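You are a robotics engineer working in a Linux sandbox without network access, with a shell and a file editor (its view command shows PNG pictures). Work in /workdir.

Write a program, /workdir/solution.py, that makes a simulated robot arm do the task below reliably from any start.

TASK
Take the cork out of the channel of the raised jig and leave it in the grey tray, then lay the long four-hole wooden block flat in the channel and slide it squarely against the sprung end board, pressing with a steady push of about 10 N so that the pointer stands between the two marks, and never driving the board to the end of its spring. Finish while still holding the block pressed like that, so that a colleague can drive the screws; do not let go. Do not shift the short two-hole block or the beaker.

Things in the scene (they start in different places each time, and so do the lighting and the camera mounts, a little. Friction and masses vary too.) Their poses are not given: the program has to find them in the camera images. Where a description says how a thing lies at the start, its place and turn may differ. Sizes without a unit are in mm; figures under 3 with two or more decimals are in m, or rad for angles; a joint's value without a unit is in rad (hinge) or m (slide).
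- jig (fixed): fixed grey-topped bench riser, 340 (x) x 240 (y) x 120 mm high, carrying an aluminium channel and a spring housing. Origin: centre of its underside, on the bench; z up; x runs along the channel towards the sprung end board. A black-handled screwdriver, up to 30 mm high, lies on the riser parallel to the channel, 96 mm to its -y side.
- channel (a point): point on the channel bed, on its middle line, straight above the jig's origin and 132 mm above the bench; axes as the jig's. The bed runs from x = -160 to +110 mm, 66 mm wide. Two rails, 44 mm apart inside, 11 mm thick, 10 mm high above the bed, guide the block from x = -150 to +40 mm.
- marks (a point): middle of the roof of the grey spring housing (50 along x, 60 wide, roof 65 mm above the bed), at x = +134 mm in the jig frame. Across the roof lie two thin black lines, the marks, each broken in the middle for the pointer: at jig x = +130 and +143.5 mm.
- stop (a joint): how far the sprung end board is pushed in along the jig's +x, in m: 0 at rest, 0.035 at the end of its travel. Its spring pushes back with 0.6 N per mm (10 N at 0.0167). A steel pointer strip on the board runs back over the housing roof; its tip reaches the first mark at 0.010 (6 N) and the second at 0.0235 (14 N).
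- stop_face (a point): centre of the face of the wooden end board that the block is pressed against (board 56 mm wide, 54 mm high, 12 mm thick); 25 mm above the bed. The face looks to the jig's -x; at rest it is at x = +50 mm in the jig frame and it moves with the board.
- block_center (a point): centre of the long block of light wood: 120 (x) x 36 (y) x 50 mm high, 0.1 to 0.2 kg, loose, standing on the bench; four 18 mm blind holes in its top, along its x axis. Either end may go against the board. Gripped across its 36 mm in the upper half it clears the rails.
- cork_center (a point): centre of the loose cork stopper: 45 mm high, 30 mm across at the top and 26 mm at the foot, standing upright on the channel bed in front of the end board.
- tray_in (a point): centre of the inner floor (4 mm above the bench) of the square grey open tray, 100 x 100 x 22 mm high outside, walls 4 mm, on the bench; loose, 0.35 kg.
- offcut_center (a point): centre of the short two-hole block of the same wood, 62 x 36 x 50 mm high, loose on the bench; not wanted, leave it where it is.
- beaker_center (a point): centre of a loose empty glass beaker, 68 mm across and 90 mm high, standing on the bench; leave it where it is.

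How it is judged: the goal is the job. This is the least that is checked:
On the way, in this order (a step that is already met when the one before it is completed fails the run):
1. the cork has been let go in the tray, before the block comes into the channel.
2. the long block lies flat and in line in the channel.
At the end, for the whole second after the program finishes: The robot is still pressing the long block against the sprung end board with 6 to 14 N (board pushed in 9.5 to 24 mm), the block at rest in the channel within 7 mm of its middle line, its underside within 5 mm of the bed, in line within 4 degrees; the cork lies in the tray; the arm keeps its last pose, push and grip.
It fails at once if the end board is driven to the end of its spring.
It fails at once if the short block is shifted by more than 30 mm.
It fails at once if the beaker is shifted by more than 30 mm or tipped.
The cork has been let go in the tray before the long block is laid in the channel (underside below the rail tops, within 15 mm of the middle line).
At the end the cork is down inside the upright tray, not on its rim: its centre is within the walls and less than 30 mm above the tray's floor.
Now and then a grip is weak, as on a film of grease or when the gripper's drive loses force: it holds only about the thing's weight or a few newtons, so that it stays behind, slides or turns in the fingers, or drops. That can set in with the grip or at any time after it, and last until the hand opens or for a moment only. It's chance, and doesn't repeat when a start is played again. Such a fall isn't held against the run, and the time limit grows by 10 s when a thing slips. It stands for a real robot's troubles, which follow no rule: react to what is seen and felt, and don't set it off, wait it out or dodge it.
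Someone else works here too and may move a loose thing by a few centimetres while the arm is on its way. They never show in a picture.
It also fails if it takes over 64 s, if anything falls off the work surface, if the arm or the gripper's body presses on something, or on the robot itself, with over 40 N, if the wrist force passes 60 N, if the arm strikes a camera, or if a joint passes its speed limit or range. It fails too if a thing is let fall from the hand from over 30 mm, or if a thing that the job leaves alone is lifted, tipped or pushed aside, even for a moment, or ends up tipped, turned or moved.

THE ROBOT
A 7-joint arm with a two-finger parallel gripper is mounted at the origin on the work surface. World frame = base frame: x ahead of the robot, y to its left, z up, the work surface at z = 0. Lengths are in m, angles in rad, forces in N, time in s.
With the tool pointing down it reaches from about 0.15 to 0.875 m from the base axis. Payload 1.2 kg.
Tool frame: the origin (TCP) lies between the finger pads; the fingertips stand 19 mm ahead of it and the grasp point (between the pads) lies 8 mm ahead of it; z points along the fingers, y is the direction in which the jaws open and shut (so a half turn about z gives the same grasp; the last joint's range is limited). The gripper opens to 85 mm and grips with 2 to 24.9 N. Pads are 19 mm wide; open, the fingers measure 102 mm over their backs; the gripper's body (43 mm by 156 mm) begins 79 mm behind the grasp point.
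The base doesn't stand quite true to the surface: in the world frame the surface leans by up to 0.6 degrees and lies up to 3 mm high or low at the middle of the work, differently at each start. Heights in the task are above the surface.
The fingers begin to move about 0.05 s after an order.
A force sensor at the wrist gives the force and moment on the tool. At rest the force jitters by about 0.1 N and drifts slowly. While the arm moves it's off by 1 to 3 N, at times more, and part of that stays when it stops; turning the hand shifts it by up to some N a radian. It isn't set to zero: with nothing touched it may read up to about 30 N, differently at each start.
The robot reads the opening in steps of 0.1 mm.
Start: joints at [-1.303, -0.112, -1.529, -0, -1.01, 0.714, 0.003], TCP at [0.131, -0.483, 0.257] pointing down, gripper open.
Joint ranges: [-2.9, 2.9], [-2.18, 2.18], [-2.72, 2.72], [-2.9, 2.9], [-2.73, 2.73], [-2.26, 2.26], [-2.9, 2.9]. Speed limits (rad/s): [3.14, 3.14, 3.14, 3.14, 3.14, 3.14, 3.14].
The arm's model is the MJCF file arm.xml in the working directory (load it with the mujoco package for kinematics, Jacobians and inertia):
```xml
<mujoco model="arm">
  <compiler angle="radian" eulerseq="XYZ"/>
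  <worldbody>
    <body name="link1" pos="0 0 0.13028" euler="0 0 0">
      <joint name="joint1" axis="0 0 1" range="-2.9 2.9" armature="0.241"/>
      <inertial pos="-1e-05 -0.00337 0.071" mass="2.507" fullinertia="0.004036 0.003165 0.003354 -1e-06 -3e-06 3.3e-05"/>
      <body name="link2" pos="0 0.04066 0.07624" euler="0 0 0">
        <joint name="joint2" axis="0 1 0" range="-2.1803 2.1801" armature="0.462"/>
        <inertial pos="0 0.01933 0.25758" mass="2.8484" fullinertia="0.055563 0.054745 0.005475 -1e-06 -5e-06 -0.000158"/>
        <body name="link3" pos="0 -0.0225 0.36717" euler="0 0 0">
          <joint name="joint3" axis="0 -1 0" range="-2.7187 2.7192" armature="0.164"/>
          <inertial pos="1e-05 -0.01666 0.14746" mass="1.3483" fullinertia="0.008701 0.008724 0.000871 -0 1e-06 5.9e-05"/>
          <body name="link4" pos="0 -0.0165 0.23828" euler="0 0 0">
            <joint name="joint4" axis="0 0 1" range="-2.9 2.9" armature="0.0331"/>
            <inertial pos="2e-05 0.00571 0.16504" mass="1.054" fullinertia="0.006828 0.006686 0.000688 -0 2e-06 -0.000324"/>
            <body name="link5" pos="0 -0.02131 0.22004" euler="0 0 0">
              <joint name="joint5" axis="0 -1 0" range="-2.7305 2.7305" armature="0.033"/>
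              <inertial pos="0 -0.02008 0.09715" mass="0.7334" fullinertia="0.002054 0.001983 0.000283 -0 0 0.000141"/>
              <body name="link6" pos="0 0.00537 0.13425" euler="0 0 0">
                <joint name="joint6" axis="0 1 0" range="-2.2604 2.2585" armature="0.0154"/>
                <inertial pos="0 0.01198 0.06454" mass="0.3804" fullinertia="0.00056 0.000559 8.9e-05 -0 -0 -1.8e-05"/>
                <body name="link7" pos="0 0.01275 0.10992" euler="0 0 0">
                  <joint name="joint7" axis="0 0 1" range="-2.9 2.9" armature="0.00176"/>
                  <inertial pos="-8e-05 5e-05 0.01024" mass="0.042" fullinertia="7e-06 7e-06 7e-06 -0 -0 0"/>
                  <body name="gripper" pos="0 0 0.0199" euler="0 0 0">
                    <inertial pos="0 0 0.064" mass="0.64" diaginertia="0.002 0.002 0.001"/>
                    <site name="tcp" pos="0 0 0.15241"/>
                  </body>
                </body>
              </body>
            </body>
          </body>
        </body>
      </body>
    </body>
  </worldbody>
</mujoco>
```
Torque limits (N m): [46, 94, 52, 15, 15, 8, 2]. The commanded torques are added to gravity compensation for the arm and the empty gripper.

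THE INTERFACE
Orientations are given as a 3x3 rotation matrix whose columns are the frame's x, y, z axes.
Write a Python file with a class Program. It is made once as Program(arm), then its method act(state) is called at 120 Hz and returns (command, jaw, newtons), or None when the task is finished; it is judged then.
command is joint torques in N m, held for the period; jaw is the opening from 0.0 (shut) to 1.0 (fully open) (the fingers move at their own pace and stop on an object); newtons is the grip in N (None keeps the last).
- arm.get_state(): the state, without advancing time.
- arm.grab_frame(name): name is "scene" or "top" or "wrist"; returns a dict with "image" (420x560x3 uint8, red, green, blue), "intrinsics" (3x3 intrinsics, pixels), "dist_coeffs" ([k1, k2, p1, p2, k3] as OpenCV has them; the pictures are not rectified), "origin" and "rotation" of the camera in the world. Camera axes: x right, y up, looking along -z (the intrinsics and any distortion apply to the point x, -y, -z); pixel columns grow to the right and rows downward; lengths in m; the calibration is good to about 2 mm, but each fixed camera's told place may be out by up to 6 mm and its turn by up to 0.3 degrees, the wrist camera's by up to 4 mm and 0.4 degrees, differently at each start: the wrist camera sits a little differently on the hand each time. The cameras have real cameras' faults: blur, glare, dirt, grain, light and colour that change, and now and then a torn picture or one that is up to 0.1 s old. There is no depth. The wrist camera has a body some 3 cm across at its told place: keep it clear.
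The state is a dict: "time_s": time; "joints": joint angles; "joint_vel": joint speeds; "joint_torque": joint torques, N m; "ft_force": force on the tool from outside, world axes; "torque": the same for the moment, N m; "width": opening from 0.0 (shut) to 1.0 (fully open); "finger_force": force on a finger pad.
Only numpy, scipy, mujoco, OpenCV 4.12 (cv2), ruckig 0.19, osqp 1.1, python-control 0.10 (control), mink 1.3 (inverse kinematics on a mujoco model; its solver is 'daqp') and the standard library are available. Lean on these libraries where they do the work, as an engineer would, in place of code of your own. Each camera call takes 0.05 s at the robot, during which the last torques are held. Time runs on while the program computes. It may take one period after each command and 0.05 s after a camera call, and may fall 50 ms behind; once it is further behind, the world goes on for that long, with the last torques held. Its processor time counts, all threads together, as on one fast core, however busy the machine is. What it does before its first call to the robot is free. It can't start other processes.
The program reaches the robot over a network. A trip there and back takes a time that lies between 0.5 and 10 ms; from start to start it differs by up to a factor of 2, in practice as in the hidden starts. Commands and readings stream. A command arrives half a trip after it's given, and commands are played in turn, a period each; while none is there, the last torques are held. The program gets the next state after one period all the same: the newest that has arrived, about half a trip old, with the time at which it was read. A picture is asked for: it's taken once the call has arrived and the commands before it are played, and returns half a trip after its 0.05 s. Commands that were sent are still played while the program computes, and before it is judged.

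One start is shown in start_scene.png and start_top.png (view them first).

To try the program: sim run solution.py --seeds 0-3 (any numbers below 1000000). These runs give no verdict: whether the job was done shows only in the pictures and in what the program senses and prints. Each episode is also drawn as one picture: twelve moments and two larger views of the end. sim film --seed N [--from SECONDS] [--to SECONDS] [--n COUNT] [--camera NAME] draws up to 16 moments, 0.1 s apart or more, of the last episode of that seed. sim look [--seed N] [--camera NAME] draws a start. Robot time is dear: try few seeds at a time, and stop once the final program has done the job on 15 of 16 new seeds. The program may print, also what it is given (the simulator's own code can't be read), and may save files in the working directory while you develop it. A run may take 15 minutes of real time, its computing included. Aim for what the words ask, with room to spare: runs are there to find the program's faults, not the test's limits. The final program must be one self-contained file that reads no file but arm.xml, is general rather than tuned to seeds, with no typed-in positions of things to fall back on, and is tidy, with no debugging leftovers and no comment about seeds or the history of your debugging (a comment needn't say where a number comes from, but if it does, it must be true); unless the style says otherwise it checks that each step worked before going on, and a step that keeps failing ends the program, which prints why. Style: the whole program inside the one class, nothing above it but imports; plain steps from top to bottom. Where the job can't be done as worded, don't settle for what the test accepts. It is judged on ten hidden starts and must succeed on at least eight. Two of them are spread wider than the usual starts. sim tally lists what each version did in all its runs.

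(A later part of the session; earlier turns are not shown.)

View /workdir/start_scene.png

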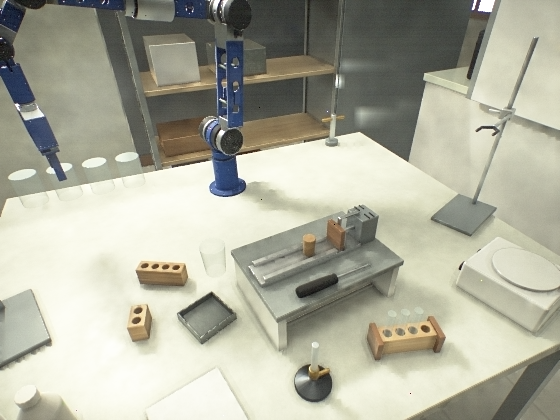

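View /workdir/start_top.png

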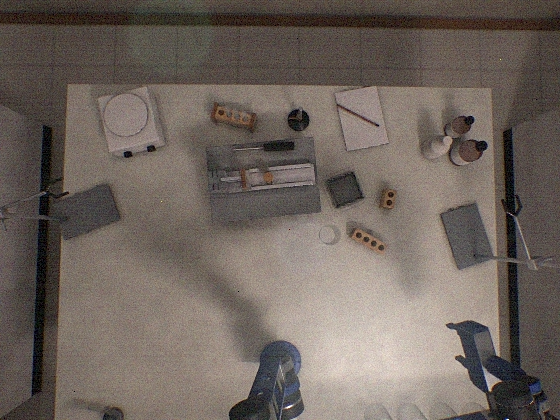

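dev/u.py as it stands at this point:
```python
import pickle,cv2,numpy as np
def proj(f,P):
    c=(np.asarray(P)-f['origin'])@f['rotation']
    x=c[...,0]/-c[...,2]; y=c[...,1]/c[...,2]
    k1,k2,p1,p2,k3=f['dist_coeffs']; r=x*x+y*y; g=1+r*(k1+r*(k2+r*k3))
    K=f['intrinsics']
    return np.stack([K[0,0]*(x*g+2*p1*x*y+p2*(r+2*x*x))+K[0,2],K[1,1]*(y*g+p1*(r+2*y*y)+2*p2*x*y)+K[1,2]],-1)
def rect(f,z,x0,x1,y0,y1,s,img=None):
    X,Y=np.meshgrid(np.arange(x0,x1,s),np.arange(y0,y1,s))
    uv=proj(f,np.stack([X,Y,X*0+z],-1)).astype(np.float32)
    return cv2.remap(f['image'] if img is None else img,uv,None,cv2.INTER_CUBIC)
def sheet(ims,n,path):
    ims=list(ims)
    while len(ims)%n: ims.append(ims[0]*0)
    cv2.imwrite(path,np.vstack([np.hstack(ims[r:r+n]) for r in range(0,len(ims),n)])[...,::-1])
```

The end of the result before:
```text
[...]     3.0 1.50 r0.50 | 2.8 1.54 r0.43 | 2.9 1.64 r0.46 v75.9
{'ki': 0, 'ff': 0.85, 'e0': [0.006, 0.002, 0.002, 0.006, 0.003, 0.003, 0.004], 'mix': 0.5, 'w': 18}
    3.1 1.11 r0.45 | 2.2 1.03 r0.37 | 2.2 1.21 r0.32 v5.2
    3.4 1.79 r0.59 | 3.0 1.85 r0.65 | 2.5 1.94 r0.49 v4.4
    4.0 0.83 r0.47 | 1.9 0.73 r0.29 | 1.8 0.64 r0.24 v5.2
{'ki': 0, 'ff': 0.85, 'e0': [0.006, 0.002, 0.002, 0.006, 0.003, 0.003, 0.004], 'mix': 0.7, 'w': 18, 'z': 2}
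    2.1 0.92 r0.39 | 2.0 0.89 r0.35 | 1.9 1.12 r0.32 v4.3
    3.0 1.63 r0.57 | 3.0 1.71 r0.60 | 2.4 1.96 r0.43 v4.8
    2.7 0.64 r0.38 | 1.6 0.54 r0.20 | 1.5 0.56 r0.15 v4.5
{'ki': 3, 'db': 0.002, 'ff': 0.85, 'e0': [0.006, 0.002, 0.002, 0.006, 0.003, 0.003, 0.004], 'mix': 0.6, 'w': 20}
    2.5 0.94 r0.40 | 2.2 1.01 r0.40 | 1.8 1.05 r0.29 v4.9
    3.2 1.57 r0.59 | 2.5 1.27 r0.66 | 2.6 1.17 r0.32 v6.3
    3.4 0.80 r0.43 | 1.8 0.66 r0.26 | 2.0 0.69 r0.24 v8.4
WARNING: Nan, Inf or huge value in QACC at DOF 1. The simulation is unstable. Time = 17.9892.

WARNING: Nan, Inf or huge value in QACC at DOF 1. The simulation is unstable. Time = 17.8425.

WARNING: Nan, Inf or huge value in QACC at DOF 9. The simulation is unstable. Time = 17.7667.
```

```bash
cd /workdir; cat > solution.py <<'E'
import cv2
import mink
import mujoco
import numpy as np
import ruckig
from scipy.spatial.transform import Rotation


class Program:
    """Moves the cork to the tray, lays the long block in the channel and holds it pressed against the board.

    The job is the generator `run`; each `yield` in it lets one control period pass.
    A thing's pose is [x, y, z, yaw, pitch, roll] of the middle of its underside.
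    The hand's goal is [x, y, z, yaw] of the grasp point, the wrist camera on the side that yaw points to.
    """

    DT = 1 / 120
    COULOMB = np.array([0.65, 3.3, 2.5, 0.2, 0.3, 0.17, 0.033])  # joint friction, N m
    VISCOUS = np.array([1.3, 1.3, 1.2, 0.7, 0.9, 0.7, 0.22])  # N m s
    PLAY = np.array([6, 2, 2, 6, 3, 3, 4]) * 1e-3  # joint error that gets the whole friction compensation
    TORQUE_LIMIT = np.array([46, 94, 52, 15, 15, 8, 2])
    STROKE = 0.085  # full opening of the jaws
    GRASP_AHEAD = 0.008  # grasp point ahead of the TCP
    BED = 0.132  # channel bed above the jig's origin
    FACE = 0.050  # jig x of the board's face at rest
    PUSH = 0.0167  # board travel at 10 N
    LIGHT, WOOD = 0, 1  # the two channels of a view

    # ------------------------------------------------------------------ set-up

    def __init__(self, arm):
        cv2.setNumThreads(1)
        self.arm = arm
        self.model = mujoco.MjModel.from_xml_path("arm.xml")
        self.model.opt.gravity[:] = 0  # the robot compensates gravity itself
        self.data = mujoco.MjData(self.model)
        self.reference = mink.Configuration(self.model)
        self.tool_task = mink.FrameTask("tcp", "site", position_cost=1.0, orientation_cost=0.5)
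        self.posture_task = mink.PostureTask(self.model, cost=2e-3, gain=0.3)
        self.state = self.goal = None
        self.speed, self.link_speed, self.integral = np.zeros(7), np.zeros(7), np.zeros(7)
        self.force, self.push = np.zeros(3), np.zeros(3)
        self.opening, self.resting = self.STROKE, True
        self.camera_shift = np.zeros(3)

        # A shape is a list of convex parts: (corner points, channel, +1 if higher inside than outside, else -1).
        box, ring, light, wood = self.box, self.ring, self.LIGHT, self.WOOD
        self.board_shape = [(box(0.050, 0.062, 0.028, 0.134, 0.187), wood, 1)]
        self.jig_shape = [
            (box(-0.17, 0.17, 0.12, 0.12, 0.12), light, -1),
            (np.vstack([box(-0.16, 0.11, 0.033, 0.132, 0.132), box(-0.15, 0.04, 0.033, 0.142, 0.142)]), light, 1),
        ] + self.board_shape
        self.block_shape = [(box(-0.06, 0.06, 0.018, 0, 0.05), wood, 1)] + [
            (ring(x, 0.009, 0.05), light, -1) for x in (-0.042, -0.014, 0.014, 0.042)]
        self.cork_shape = [(np.vstack([ring(0, 0.013, 0), ring(0, 0.015, 0.045)]), wood, 1)]
        self.tray_shape = [(box(-0.05, 0.05, 0.05, 0, 0.022), light, -1)]
        self.steps = self.run()

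    @staticmethod
    def box(x0, x1, half_width, z0, z1):
        return np.array([[x, y, z] for x in (x0, x1) for y in (-half_width, half_width) for z in (z0, z1)])

    @staticmethod
    def ring(x, radius, z):
        return np.array([[x + radius * np.cos(a), radius * np.sin(a), z] for a in np.arange(20) * np.pi / 10])

    @staticmethod
    def to_world(pose, points):
        return Rotation.from_euler("ZYX", pose[3:]).apply(points) + pose[:3]

    @staticmethod
    def to_local(pose, points):
        return Rotation.from_euler("ZYX", pose[3:]).apply(points - pose[:3], inverse=True)

    # ------------------------------------------------------------------ vision

    @staticmethod
    def project(view, points):
        rays = (points.reshape(-1, 3) - view["origin"]) @ view["rotation"] * [1, -1, -1]
        x, y = rays[:, :2].T / np.maximum(rays[:, 2], 0.01)
        k1, k2, p1, p2, k3 = view["dist_coeffs"]
        r = np.minimum(x * x + y * y, 1.5)
        gain = 1 + r * (k1 + r * (k2 + r * k3))
        bent = np.c_[x * gain + 2 * p1 * x * y + p2 * (r + 2 * x * x), y * gain + 2 * p2 * x * y + p1 * (r + 2 * y * y)]
        pixels = bent * np.diag(view["intrinsics"])[:2] + view["intrinsics"][:2, 2]
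        return pixels.reshape(*points.shape[:-1], 2).astype(np.float32)

    def make_view(self, frames, hand=None):
        """Merges three frames into log brightness and woodiness (red over blue), and marks what the hand hides."""
        a, b, c = (frame["image"] for frame in frames)
        median = np.maximum(np.minimum(a, b), np.minimum(np.maximum(a, b), c))
        red, green, blue = cv2.split(cv2.GaussianBlur(median.astype(np.float32), (0, 0), 0.7) + 10)
        view = dict(frames[1], clear=np.ones(red.shape, np.float32))
        view["channels"] = [np.log((red + green + blue) / 3), cv2.GaussianBlur(np.log(red / blue), (0, 0), 0.7)]
        if hand is not None:
            view["hand"] = hand
            view["origin"] = view["origin"] + self.to_world(hand, self.camera_shift) - hand[:3]
            for part in self.hand_parts():
                outline = cv2.convexHull(self.project(view, self.to_world(hand, part)))
                cv2.fillConvexPoly(view["clear"], outline.astype(np.int32), 0)
        return view

    def hand_parts(self):
        """Generous hulls of the two fingers and of the gripper's body, around the grasp point."""
        half = self.width() / 2
        finger = np.vstack([self.box(-0.012, 0.012, 0.007, -0.012, 0.02) + [0, half + 0.005, 0],
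                            self.box(-0.017, 0.017, 0.010, 0.045, 0.075) + [0, half + 0.011, 0]])
        return [finger, finger * [1, -1, 1], self.box(-0.022, 0.022, 0.078, 0.073, 0.10)]

    def search(self, view, shape, guess, reach, yaws, step, count):
        """The best few poses within `reach` of the guess, by matching edges in the picture rectified to a level plane."""
        eye, level = view["origin"], self.to_world(guess, shape[0][0])[:, 2].max()
        size = int(max(np.linalg.norm(points, axis=1).max() for points, _, _ in shape) / step) + 3
        cells = [int(r / step) for r in np.broadcast_to(reach, 2)]
        xs, ys = np.meshgrid(*(guess[i] + step * np.arange(-cells[i] - size, cells[i] + size + 1) for i in (0, 1)))
        pixels = self.project(view, np.dstack([xs, ys, np.full_like(xs, level)]))
        clear = cv2.erode(cv2.remap(view["clear"], pixels, None, cv2.INTER_NEAREST), np.ones((3, 3)))
        edges = {}
        for channel in {part[1] for part in shape}:
            flat = cv2.remap(view["channels"][channel], pixels, None, cv2.INTER_LINEAR)
            gx, gy = cv2.Sobel(flat, -1, 1, 0, scale=1 / 8), cv2.Sobel(flat, -1, 0, 1, scale=1 / 8)
            unit = clear / (np.hypot(gx, gy) + 0.035)
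            edges[channel] = -cv2.Sobel(gx * unit, -1, 1, 0) - cv2.Sobel(gy * unit, -1, 0, 1)
        scores = []
        for yaw in yaws:
            stencils = {channel: np.zeros((2 * size + 1,) * 2, np.float32) for channel in edges}
            for points, channel, sign in shape:
                rays = self.to_world(np.r_[guess[:3], yaw, guess[4:]], points) - eye
                shadow = (eye + rays * (level - eye[2]) / rays[:, 2:] - guess[:3])[:, :2] / step + size
                fine = np.zeros((6 * size + 3,) * 2, np.uint8)
                cv2.fillConvexPoly(fine, cv2.convexHull(np.int32((shadow * 3 + 1) * 16)), 255, shift=4)
                stencils[channel] += np.float32(sign) * cv2.resize(fine, None, fx=1 / 3, fy=1 / 3, interpolation=cv2.INTER_AREA)
            scores.append(sum(cv2.matchTemplate(edges[c], stencils[c], cv2.TM_CCORR) for c in edges))
        best, turn = np.max(scores, axis=0), np.argmax(scores, axis=0)
        poses = []
        for _ in range(count):
            row, col = np.unravel_index(best.argmax(), best.shape)
            poses.append(np.r_[xs[row + size, col + size], ys[row + size, col + size], guess[2], yaws[turn[row, col]], guess[4:]])
            cv2.circle(best, (int(col), int(row)), max(size // 4, 3), float(best.min()), -1)
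        return poses

    def outline(self, view, shape, pose):
        """Points along the outlines of a shape's parts as this view shows them, their outward normals and parts."""
        points, normals, parts = [], [], []
        for index, (corners, _, _) in enumerate(shape):
            pixels = self.project(view, self.to_world(pose, corners))
            hull = cv2.convexHull(pixels, returnPoints=False).ravel()
            for a, b in zip(hull, np.roll(hull, -1)):
                edge = pixels[b] - pixels[a]
                length = np.hypot(*edge) + 1e-6
                n = int(np.clip(length / 2.5, 1, 60))
                points.append(corners[a] + (np.arange(n)[:, None] + 0.5) / n * (corners[b] - corners[a]))
                normals += [[edge[1] / length, -edge[0] / length]] * n
                parts += [index] * n
        return np.vstack(points), np.array(normals), np.array(parts)

    def refine(self, view, shape, guess, spread, windows=(5, 3, 2, 1.5)):
        """Fits the outline to the picture's edges. `spread` is how far each number of the guess may be out.

        Returns the pose and a score from 0 to 1 for how much of the outline is borne out.
        """
        pose, spread = np.array(guess, float), np.array(spread, float)
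        channel, sign = np.array([part[1:] for part in shape]).T
        for window in windows:
            points, normals, parts = self.outline(view, shape, pose)
            pixels = self.project(view, self.to_world(pose, points))
            offsets = np.arange(-window - 1, window + 1.1, 0.5)
            lines = np.float32(pixels[:, None] + offsets[:, None] * normals[:, None])
            light, wood, clear = (cv2.remap(image, lines, None, cv2.INTER_LINEAR) for image in (*view["channels"], view["clear"]))
            seen = clear.min(axis=1) > 0.99
            if seen.mean() < 0.3:
                return pose, 0.0
            profile = np.where(channel[parts, None] == self.LIGHT, light, wood)
            slope = np.maximum((profile[:, :-4] - profile[:, 4:]) * sign[parts, None] / 2, 0) * seen[:, None]
            offsets = offsets[2:-2]
            vote = (slope * np.exp(-0.5 * (offsets / window) ** 2)) ** 4 + 1e-12
            miss = vote @ offsets / vote.sum(axis=1)
            strength = slope.max(axis=1) / (slope.max(axis=1) + 0.04)
            moved = [self.project(view, self.to_world(pose + 1e-3 * axis, points)) for axis in np.eye(6)]
            jacobian = np.einsum("kni,ni->nk", np.array(moved) - pixels, normals) / 1e-3 * spread
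            so_far = (pose - guess) / np.maximum(spread, 1e-9)
            change = np.zeros(6)
            for _ in range(4):
                weight = 0.1 * strength ** 2 / (1 + (2.5 * (miss - jacobian @ change) / window) ** 2)
                change = np.linalg.solve(jacobian.T * weight @ jacobian + np.eye(6), jacobian.T @ (weight * miss) - so_far)
            pose += change * spread
        support = strength * np.exp(-0.5 * (miss - jacobian @ change) ** 2)
        shares = [support[seen & (parts == i)].mean() for i in range(len(shape)) if seen[parts == i].mean() > 0.3]
        return pose, float(np.exp(np.mean(np.log(np.array(shares) + 0.02)))) if shares else 0.0

    def locate(self, view, shape, guess, reach, yaws, step, spread, count=1):
        fits = [self.refine(view, shape, pose, spread) for pose in self.search(view, shape, guess, reach, yaws, step, count)]
        return max(fits, key=lambda fit: fit[1])

    def width(self):
        return self.state["width"] * self.STROKE

    def run(self):
        yield
E
cat > dev/v.py <<'E'
import sys,glob,time; sys.path[:0]=['/workdir/dev','/workdir']
from u import *
from solution import Program
from scipy.spatial.transform import Rotation
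np.set_printoptions(precision=4,suppress=True,linewidth=220)
def draw(P,view,items,k=2,im=None):
    im=view['image'] if im is None else im
    g=np.clip(np.log(.5)/np.log(max(np.median(im),5)/256),.5,1.5)
    im=cv2.resize((255*(im/255)**g).astype(np.uint8),None,fx=k,fy=k,interpolation=cv2.INTER_CUBIC)
    for c in cv2.findContours((view['clear']<.5).astype(np.uint8),cv2.RETR_LIST,cv2.CHAIN_APPROX_SIMPLE)[0]: cv2.polylines(im,[c*k],True,(255,255,0))
    for sh,pose in items:
        pts,_,_=P.outline(view,sh,pose)
        for u in (P.project(view,P.to_world(pose,pts))+.5)*k: cv2.circle(im,(int(u[0]),int(u[1])),0 if k<2 else 1,(0,255,0),-1)
    return im
E
cat > dev/t1.py <<'E'
from v import *
P=Program(None);ims=[]
for i in range(24):
    d=pickle.load(open(f'data/start_{i}.pkl','rb'))['top']; t=time.time();v=P.make_view(d)
    g=np.array([.47,0,0,0,0,0]);sp=[.01,.01,0,.1,0,0];out=[];its=[]
    for sh,ys,st,n in[(P.jig_shape,np.arange(0,180,3),.005,3),(P.jig_shape,np.arange(180,360,3),.005,3),(P.block_shape,np.arange(0,180,6),.003,3),(P.tray_shape,np.arange(0,90,6),.004,3)]:
        f=[P.refine(v,sh,p,sp) for p in P.search(v,sh,g,(.36,.6),np.radians(ys),st,n)]
        out.append(np.round([s for _,s in f],2)); its.append((sh,max(f,key=lambda a:a[1])[0]))
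    print(i,*out,round(time.time()-t,2)); del its[1]
    ims.append(draw(P,v,its)[200:620,200:900])
sheet(ims[:12],3,'dev/a.png');sheet(ims[12:],3,'dev/b.png')
E
python dev/t1.py
```

View /workdir/dev/b.png

```text
0 [0.6  0.35 0.21] [0.27 0.21 0.17] [0.88 0.71 0.69] [0.79 0.57 0.42] 0.52
1 [0.75 0.3  0.25] [0.61 0.29 0.27] [0.88 0.68 0.65] [0.85 0.69 0.54] 0.45
2 [0.77 0.34 0.26] [0.52 0.35 0.29] [0.9  0.72 0.83] [0.85 0.64 0.5 ] 0.45
3 [0.21 0.19 0.65] [0.25 0.18 0.19] [0.86 0.7  0.62] [0.84 0.59 0.48] 0.44
4 [0.71 0.45 0.18] [0.37 0.2  0.27] [0.89 0.61 0.6 ] [0.81 0.44 0.56] 0.42
5 [0.68 0.28 0.19] [0.32 0.26 0.26] [0.85 0.7  0.68] [0.83 0.59 0.56] 0.44
6 [0.78 0.53 0.38] [0.31 0.33 0.47] [0.86 0.67 0.65] [0.81 0.59 0.56] 0.43
7 [0.7  0.28 0.22] [0.25 0.19 0.42] [0.89 0.74 0.61] [0.83 0.63 0.54] 0.46
8 [0.78 0.53 0.31] [0.31 0.28 0.5 ] [0.86 0.7  0.63] [0.84 0.62 0.58] 0.46
9 [0.67 0.48 0.28] [0.34 0.45 0.35] [0.82 0.68 0.64] [0.76 0.62 0.64] 0.44
10 [0.73 0.46 0.25] [0.36 0.34 0.23] [0.88 0.76 0.66] [0.79 0.57 0.48] 0.43
11 [0.66 0.19 0.24] [0.28 0.19 0.21] [0.85 0.71 0.44] [0.85 0.6  0.47] 0.42
12 [0.71 0.28 0.33] [0.56 0.25 0.26] [0.89 0.7  0.65] [0.82 0.53 0.61] 0.43
13 [0.69 0.29 0.42] [0.5  0.32 0.27] [0.89 0.83 0.68] [0.85 0.47 0.52] 0.44
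14 [0.71 0.24 0.22] [0.22 0.3  0.21] [0.87 0.73 0.79] [0.82 0.59 0.57] 0.48
15 [0.78 0.23 0.27] [0.34 0.23 0.46] [0.87 0.76 0.8 ] [0.86 0.59 0.64] 0.44
16 [0.68 0.36 0.28] [0.32 0.33 0.19] [0.89 0.8  0.57] [0.84 0.61 0.54] 0.47
17 [0.72 0.21 0.39] [0.41 0.23 0.27] [0.85 0.63 0.79] [0.85 0.61 0.62] 0.45
18 [0.71 0.25 0.29] [0.33 0.37 0.35] [0.88 0.74 0.53] [0.78 0.6  0.57] 0.46
19 [0.71 0.22 0.22] [0.54 0.2  0.2 ] [0.88 0.44 0.51] [0.86 0.59 0.51] 0.44
20 [0.75 0.28 0.2 ] [0.54 0.32 0.19] [0.88 0.76 0.54] [0.87 0.53 0.53] 0.43
21 [0.67 0.21 0.2 ] [0.29 0.22 0.2 ] [0.87 0.76 0.56] [0.86 0.55 0.57] 0.43
22 [0.71 0.22 0.22] [0.26 0.31 0.28] [0.88 0.73 0.79] [0.86 0.65 0.6 ] 0.43
23 [0.29 0.72 0.16] [0.23 0.34 0.16] [0.89 0.79 0.66] [0.76 0.59 0.59] 0.45
```

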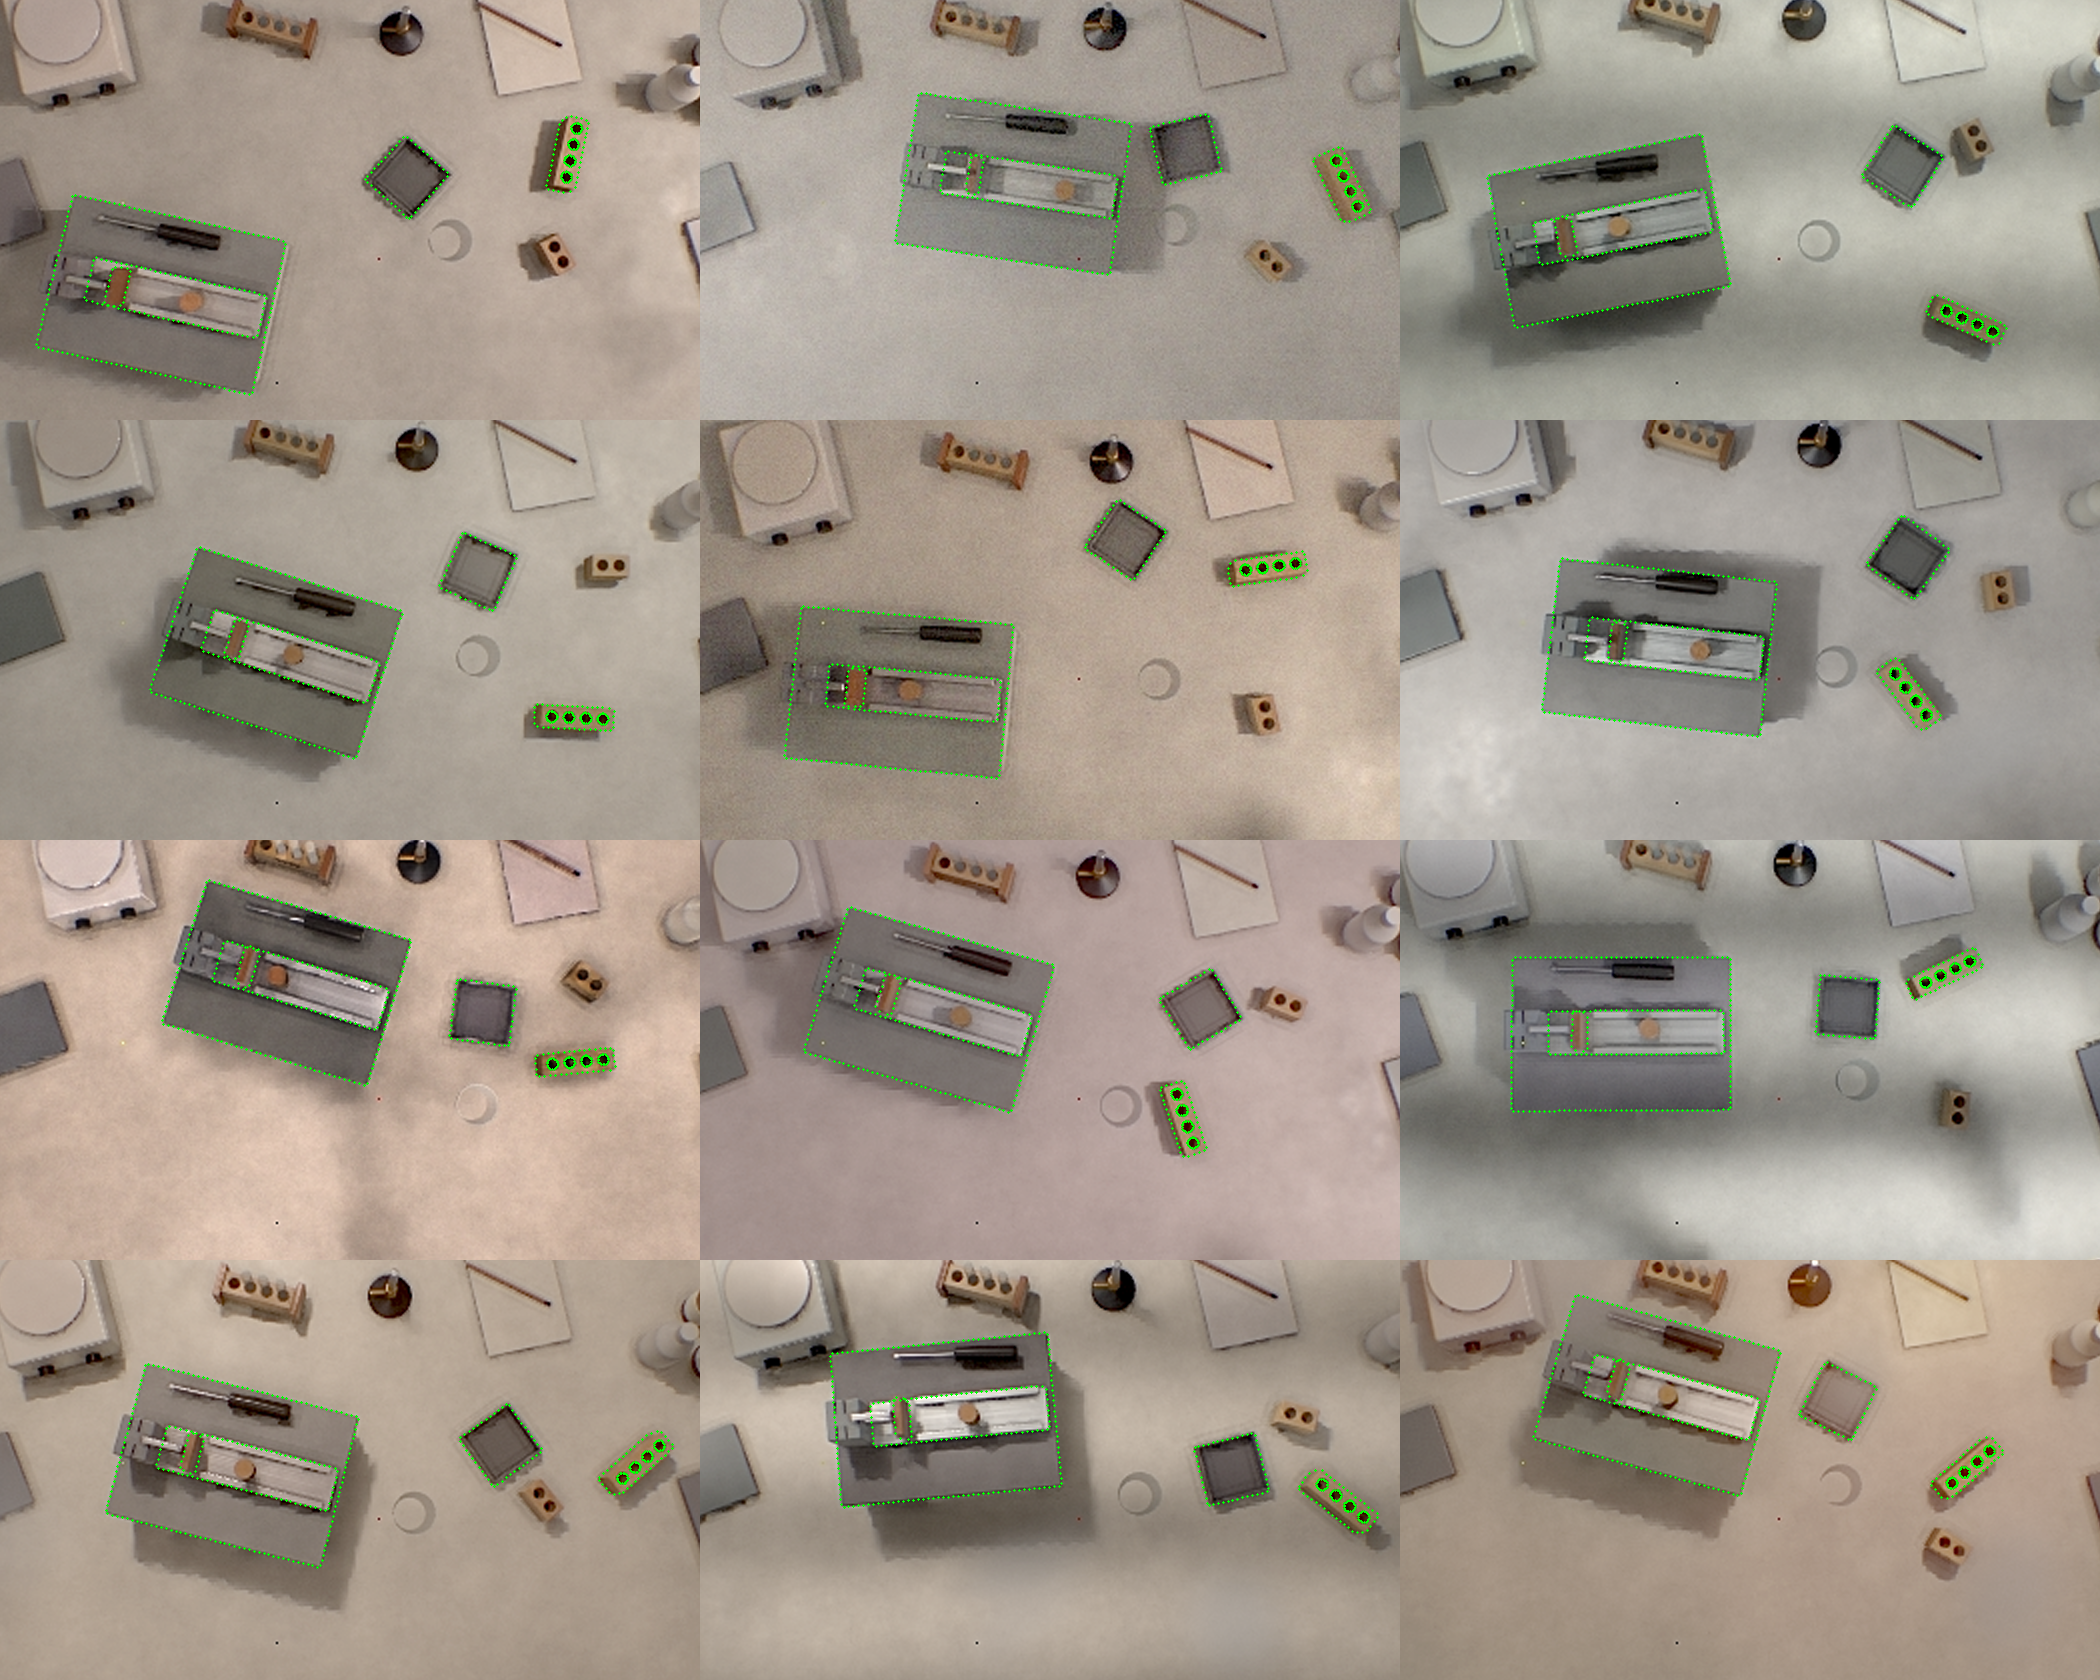

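```bash
cd /workdir; cat > dev/t2.py <<'E'
from v import *
P=Program(None);ims=[]
for k,p in enumerate(sorted(glob.glob('data/p_*'))):
    log,fr,(j,b,y)=pickle.load(open(p,'rb')); fr=[f for f in fr if 'wrist' in f['tag']]
    P.camera_shift=np.zeros(3)
    def V(f,mask=True):
        p0,R=f['tool'];P.state={'width':f['jaw']}
        h=np.r_[p0+R[:,2]*.008,Rotation.from_matrix(R*[-1,1,-1]).as_euler('ZYX')]
        return P.make_view([f]*3,h if mask else None),h
    for f in fr[:4][::-1]:
        v,h=V(f,False);w=P.width()/2
        tip=P.box(-.0095,.0095,.00425,-.011,.019)+[0,w+.00425,0]
        sh=[(tip,0,-1),(tip*[1,-1,1],0,-1)]
        q,s=P.refine(v,sh,h,[.004,.004,.004,0,0,0],(14,8,4,2,1.5)); print('fingers',P.to_local(h,q[:3])*1000,s)
    ims.append(draw(P,v,[(sh,q)])); P.camera_shift=-P.to_local(h,q[:3])
    for f in fr[:2]:
        v,h=V(f);q,s=P.locate(v,P.block_shape,np.r_[b[:2],0,b[2],0,0],.05,b[2]+np.radians(np.arange(-30,31,5)),.002,[.005,.005,.005,.1,0,0]);print('blk',q,s)
    ims.append(draw(P,v,[(P.block_shape,q)]))
    v,h=V(fr[2]);q,s=P.locate(v,P.tray_shape,np.r_[y[:2],0,y[2],0,0],.05,y[2]+np.radians(np.arange(-30,31,5)),.002,[.005,.005,.005,.1,0,0]);print('tray',q,s)
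    for f in fr[3:5]:
        v,h=V(f);q,s=P.locate(v,P.jig_shape,np.r_[j[:2],0,j[2],0,0],.025,[j[2]],.002,[.005,.005,.005,.03,0,0]);print('jig',q,s)
        c,s=P.locate(v,P.cork_shape,np.r_[P.to_world(q,[-.06,0,.132]),0,0,0],.085,[0],.002,[.005,.005,0,0,0,0],3);print('  cork',P.to_local(q,c[:3]),s)
        print('  board',P.to_local(q,P.refine(v,P.board_shape,q,[.005,.005,.005,0,0,0])[0][:3]))
        ims.append(draw(P,v,[(P.jig_shape,q),(P.cork_shape,c)]))
sheet([cv2.resize(i,None,fx=.8,fy=.8,interpolation=3) for i in ims],2,'dev/a.png')
bk=[(np.vstack([P.ring(0,.031,0),P.ring(0,.034,.09)]),0,-1)]
ims=[]
for i in range(24):
    d=pickle.load(open(f'data/start_{i}.pkl','rb'))['top'];v=P.make_view(d)
    f=[P.refine(v,bk,p,[.01,.01,0,0,0,0]) for p in P.search(v,bk,np.array([.45,-.1,0,0,0,0]),(.25,.4),[0],.003,12)]
    print(i,[(p[:2].round(2).tolist(),round(s,2)) for p,s in f if .25<p[0]<.5 and -.2<p[1]<0])
E
python dev/t2.py
```

View /workdir/dev/a.png

```text
fingers [-0.9315  2.3285  4.2872] 0.4765625796815918
fingers [-3.3616  3.5722  0.8273] 0.664162825265989
fingers [-3.2237  3.6787  1.28  ] 0.6516976980729635
fingers [-3.0036  3.7207  1.8934] 0.6365702355266375
blk [ 0.4324 -0.3267 -0.0011  2.9548  0.      0.    ] 0.8353481744428446
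blk [ 0.4323 -0.3268 -0.0021  2.9543  0.      0.    ] 0.7973594457744326
tray [ 0.5073 -0.1575 -0.0011 -0.0176  0.      0.    ] 0.8067591380582
jig [ 0.5738  0.2322 -0.0051  1.8408  0.      0.    ] 0.6977448198168849
  cork [-0.0581 -0.001   0.132 ] 0.756658995232468
  board [ 0.0003 -0.0011 -0.0005]
jig [ 0.5734  0.2344 -0.0041  1.8402  0.      0.    ] 0.7721288765035996
  cork [-0.0601 -0.0005  0.132 ] 0.7535512779747848
  board [ 0.0002 -0.0006 -0.0002]
fingers [-2.4648 -0.1072  0.8761] 0.5102990964422202
fingers [-3.909  -0.2603  1.1733] 0.5666081213278511
fingers [-3.5567 -0.0723  2.3757] 0.565295990813183
fingers [-3.649  -0.1179  2.4291] 0.5870389679574949
blk [ 0.5572 -0.364  -0.0001  2.9175  0.      0.    ] 0.8458724338058513
blk [ 0.5572 -0.3645 -0.0006  2.9201  0.      0.    ] 0.8170872382400364
tray [ 0.6904 -0.0866 -0.0002  0.1304  0.      0.    ] 0.7068622923283573
jig [0.5199 0.112  0.001  1.2636 0.     0.    ] 0.39480772394141656
  cork [-0.0075  0.0039  0.132 ] 0.6475026300917429
  board [ 0.0001 -0.0008 -0.0007]
jig [ 0.521   0.1134 -0.      1.2636  0.      0.    ] 0.6512165381109551
  cork [-0.0092  0.0031  0.132 ] 0.5752170323519844
  board [ 0.     -0.0004 -0.0008]
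0 []
1 [([0.32, -0.18], 0.44)]
2 []
3 []
4 [([0.4, -0.0], 0.48)]
5 []
6 []
7 [([0.47, -0.16], 0.49)]
8 [([0.46, -0.14], 0.64)]
9 [([0.46, -0.07], 0.66), ([0.47, -0.18], 0.45)]
10 []
11 [([0.47, -0.14], 0.44)]
12 [([0.46, -0.13], 0.6)]
13 [([0.48, -0.16], 0.48)]
14 [([0.44, -0.08], 0.73)]
15 [([0.46, -0.16], 0.69)]
16 [([0.43, -0.13], 0.63)]
17 [([0.43, -0.19], 0.53), ([0.41, -0.2], 0.46)]
18 []
19 [([0.43, -0.09], 0.72), ([0.44, -0.16], 0.59), ([0.39, -0.18], 0.6), ([0.42, -0.17], 0.62), ([0.37, -0.19], 0.54)]
20 [([0.44, -0.16], 0.58)]
21 [([0.45, -0.08], 0.67)]
22 [([0.46, -0.09], 0.69)]
23 [([0.47, -0.11], 0.56)]
```

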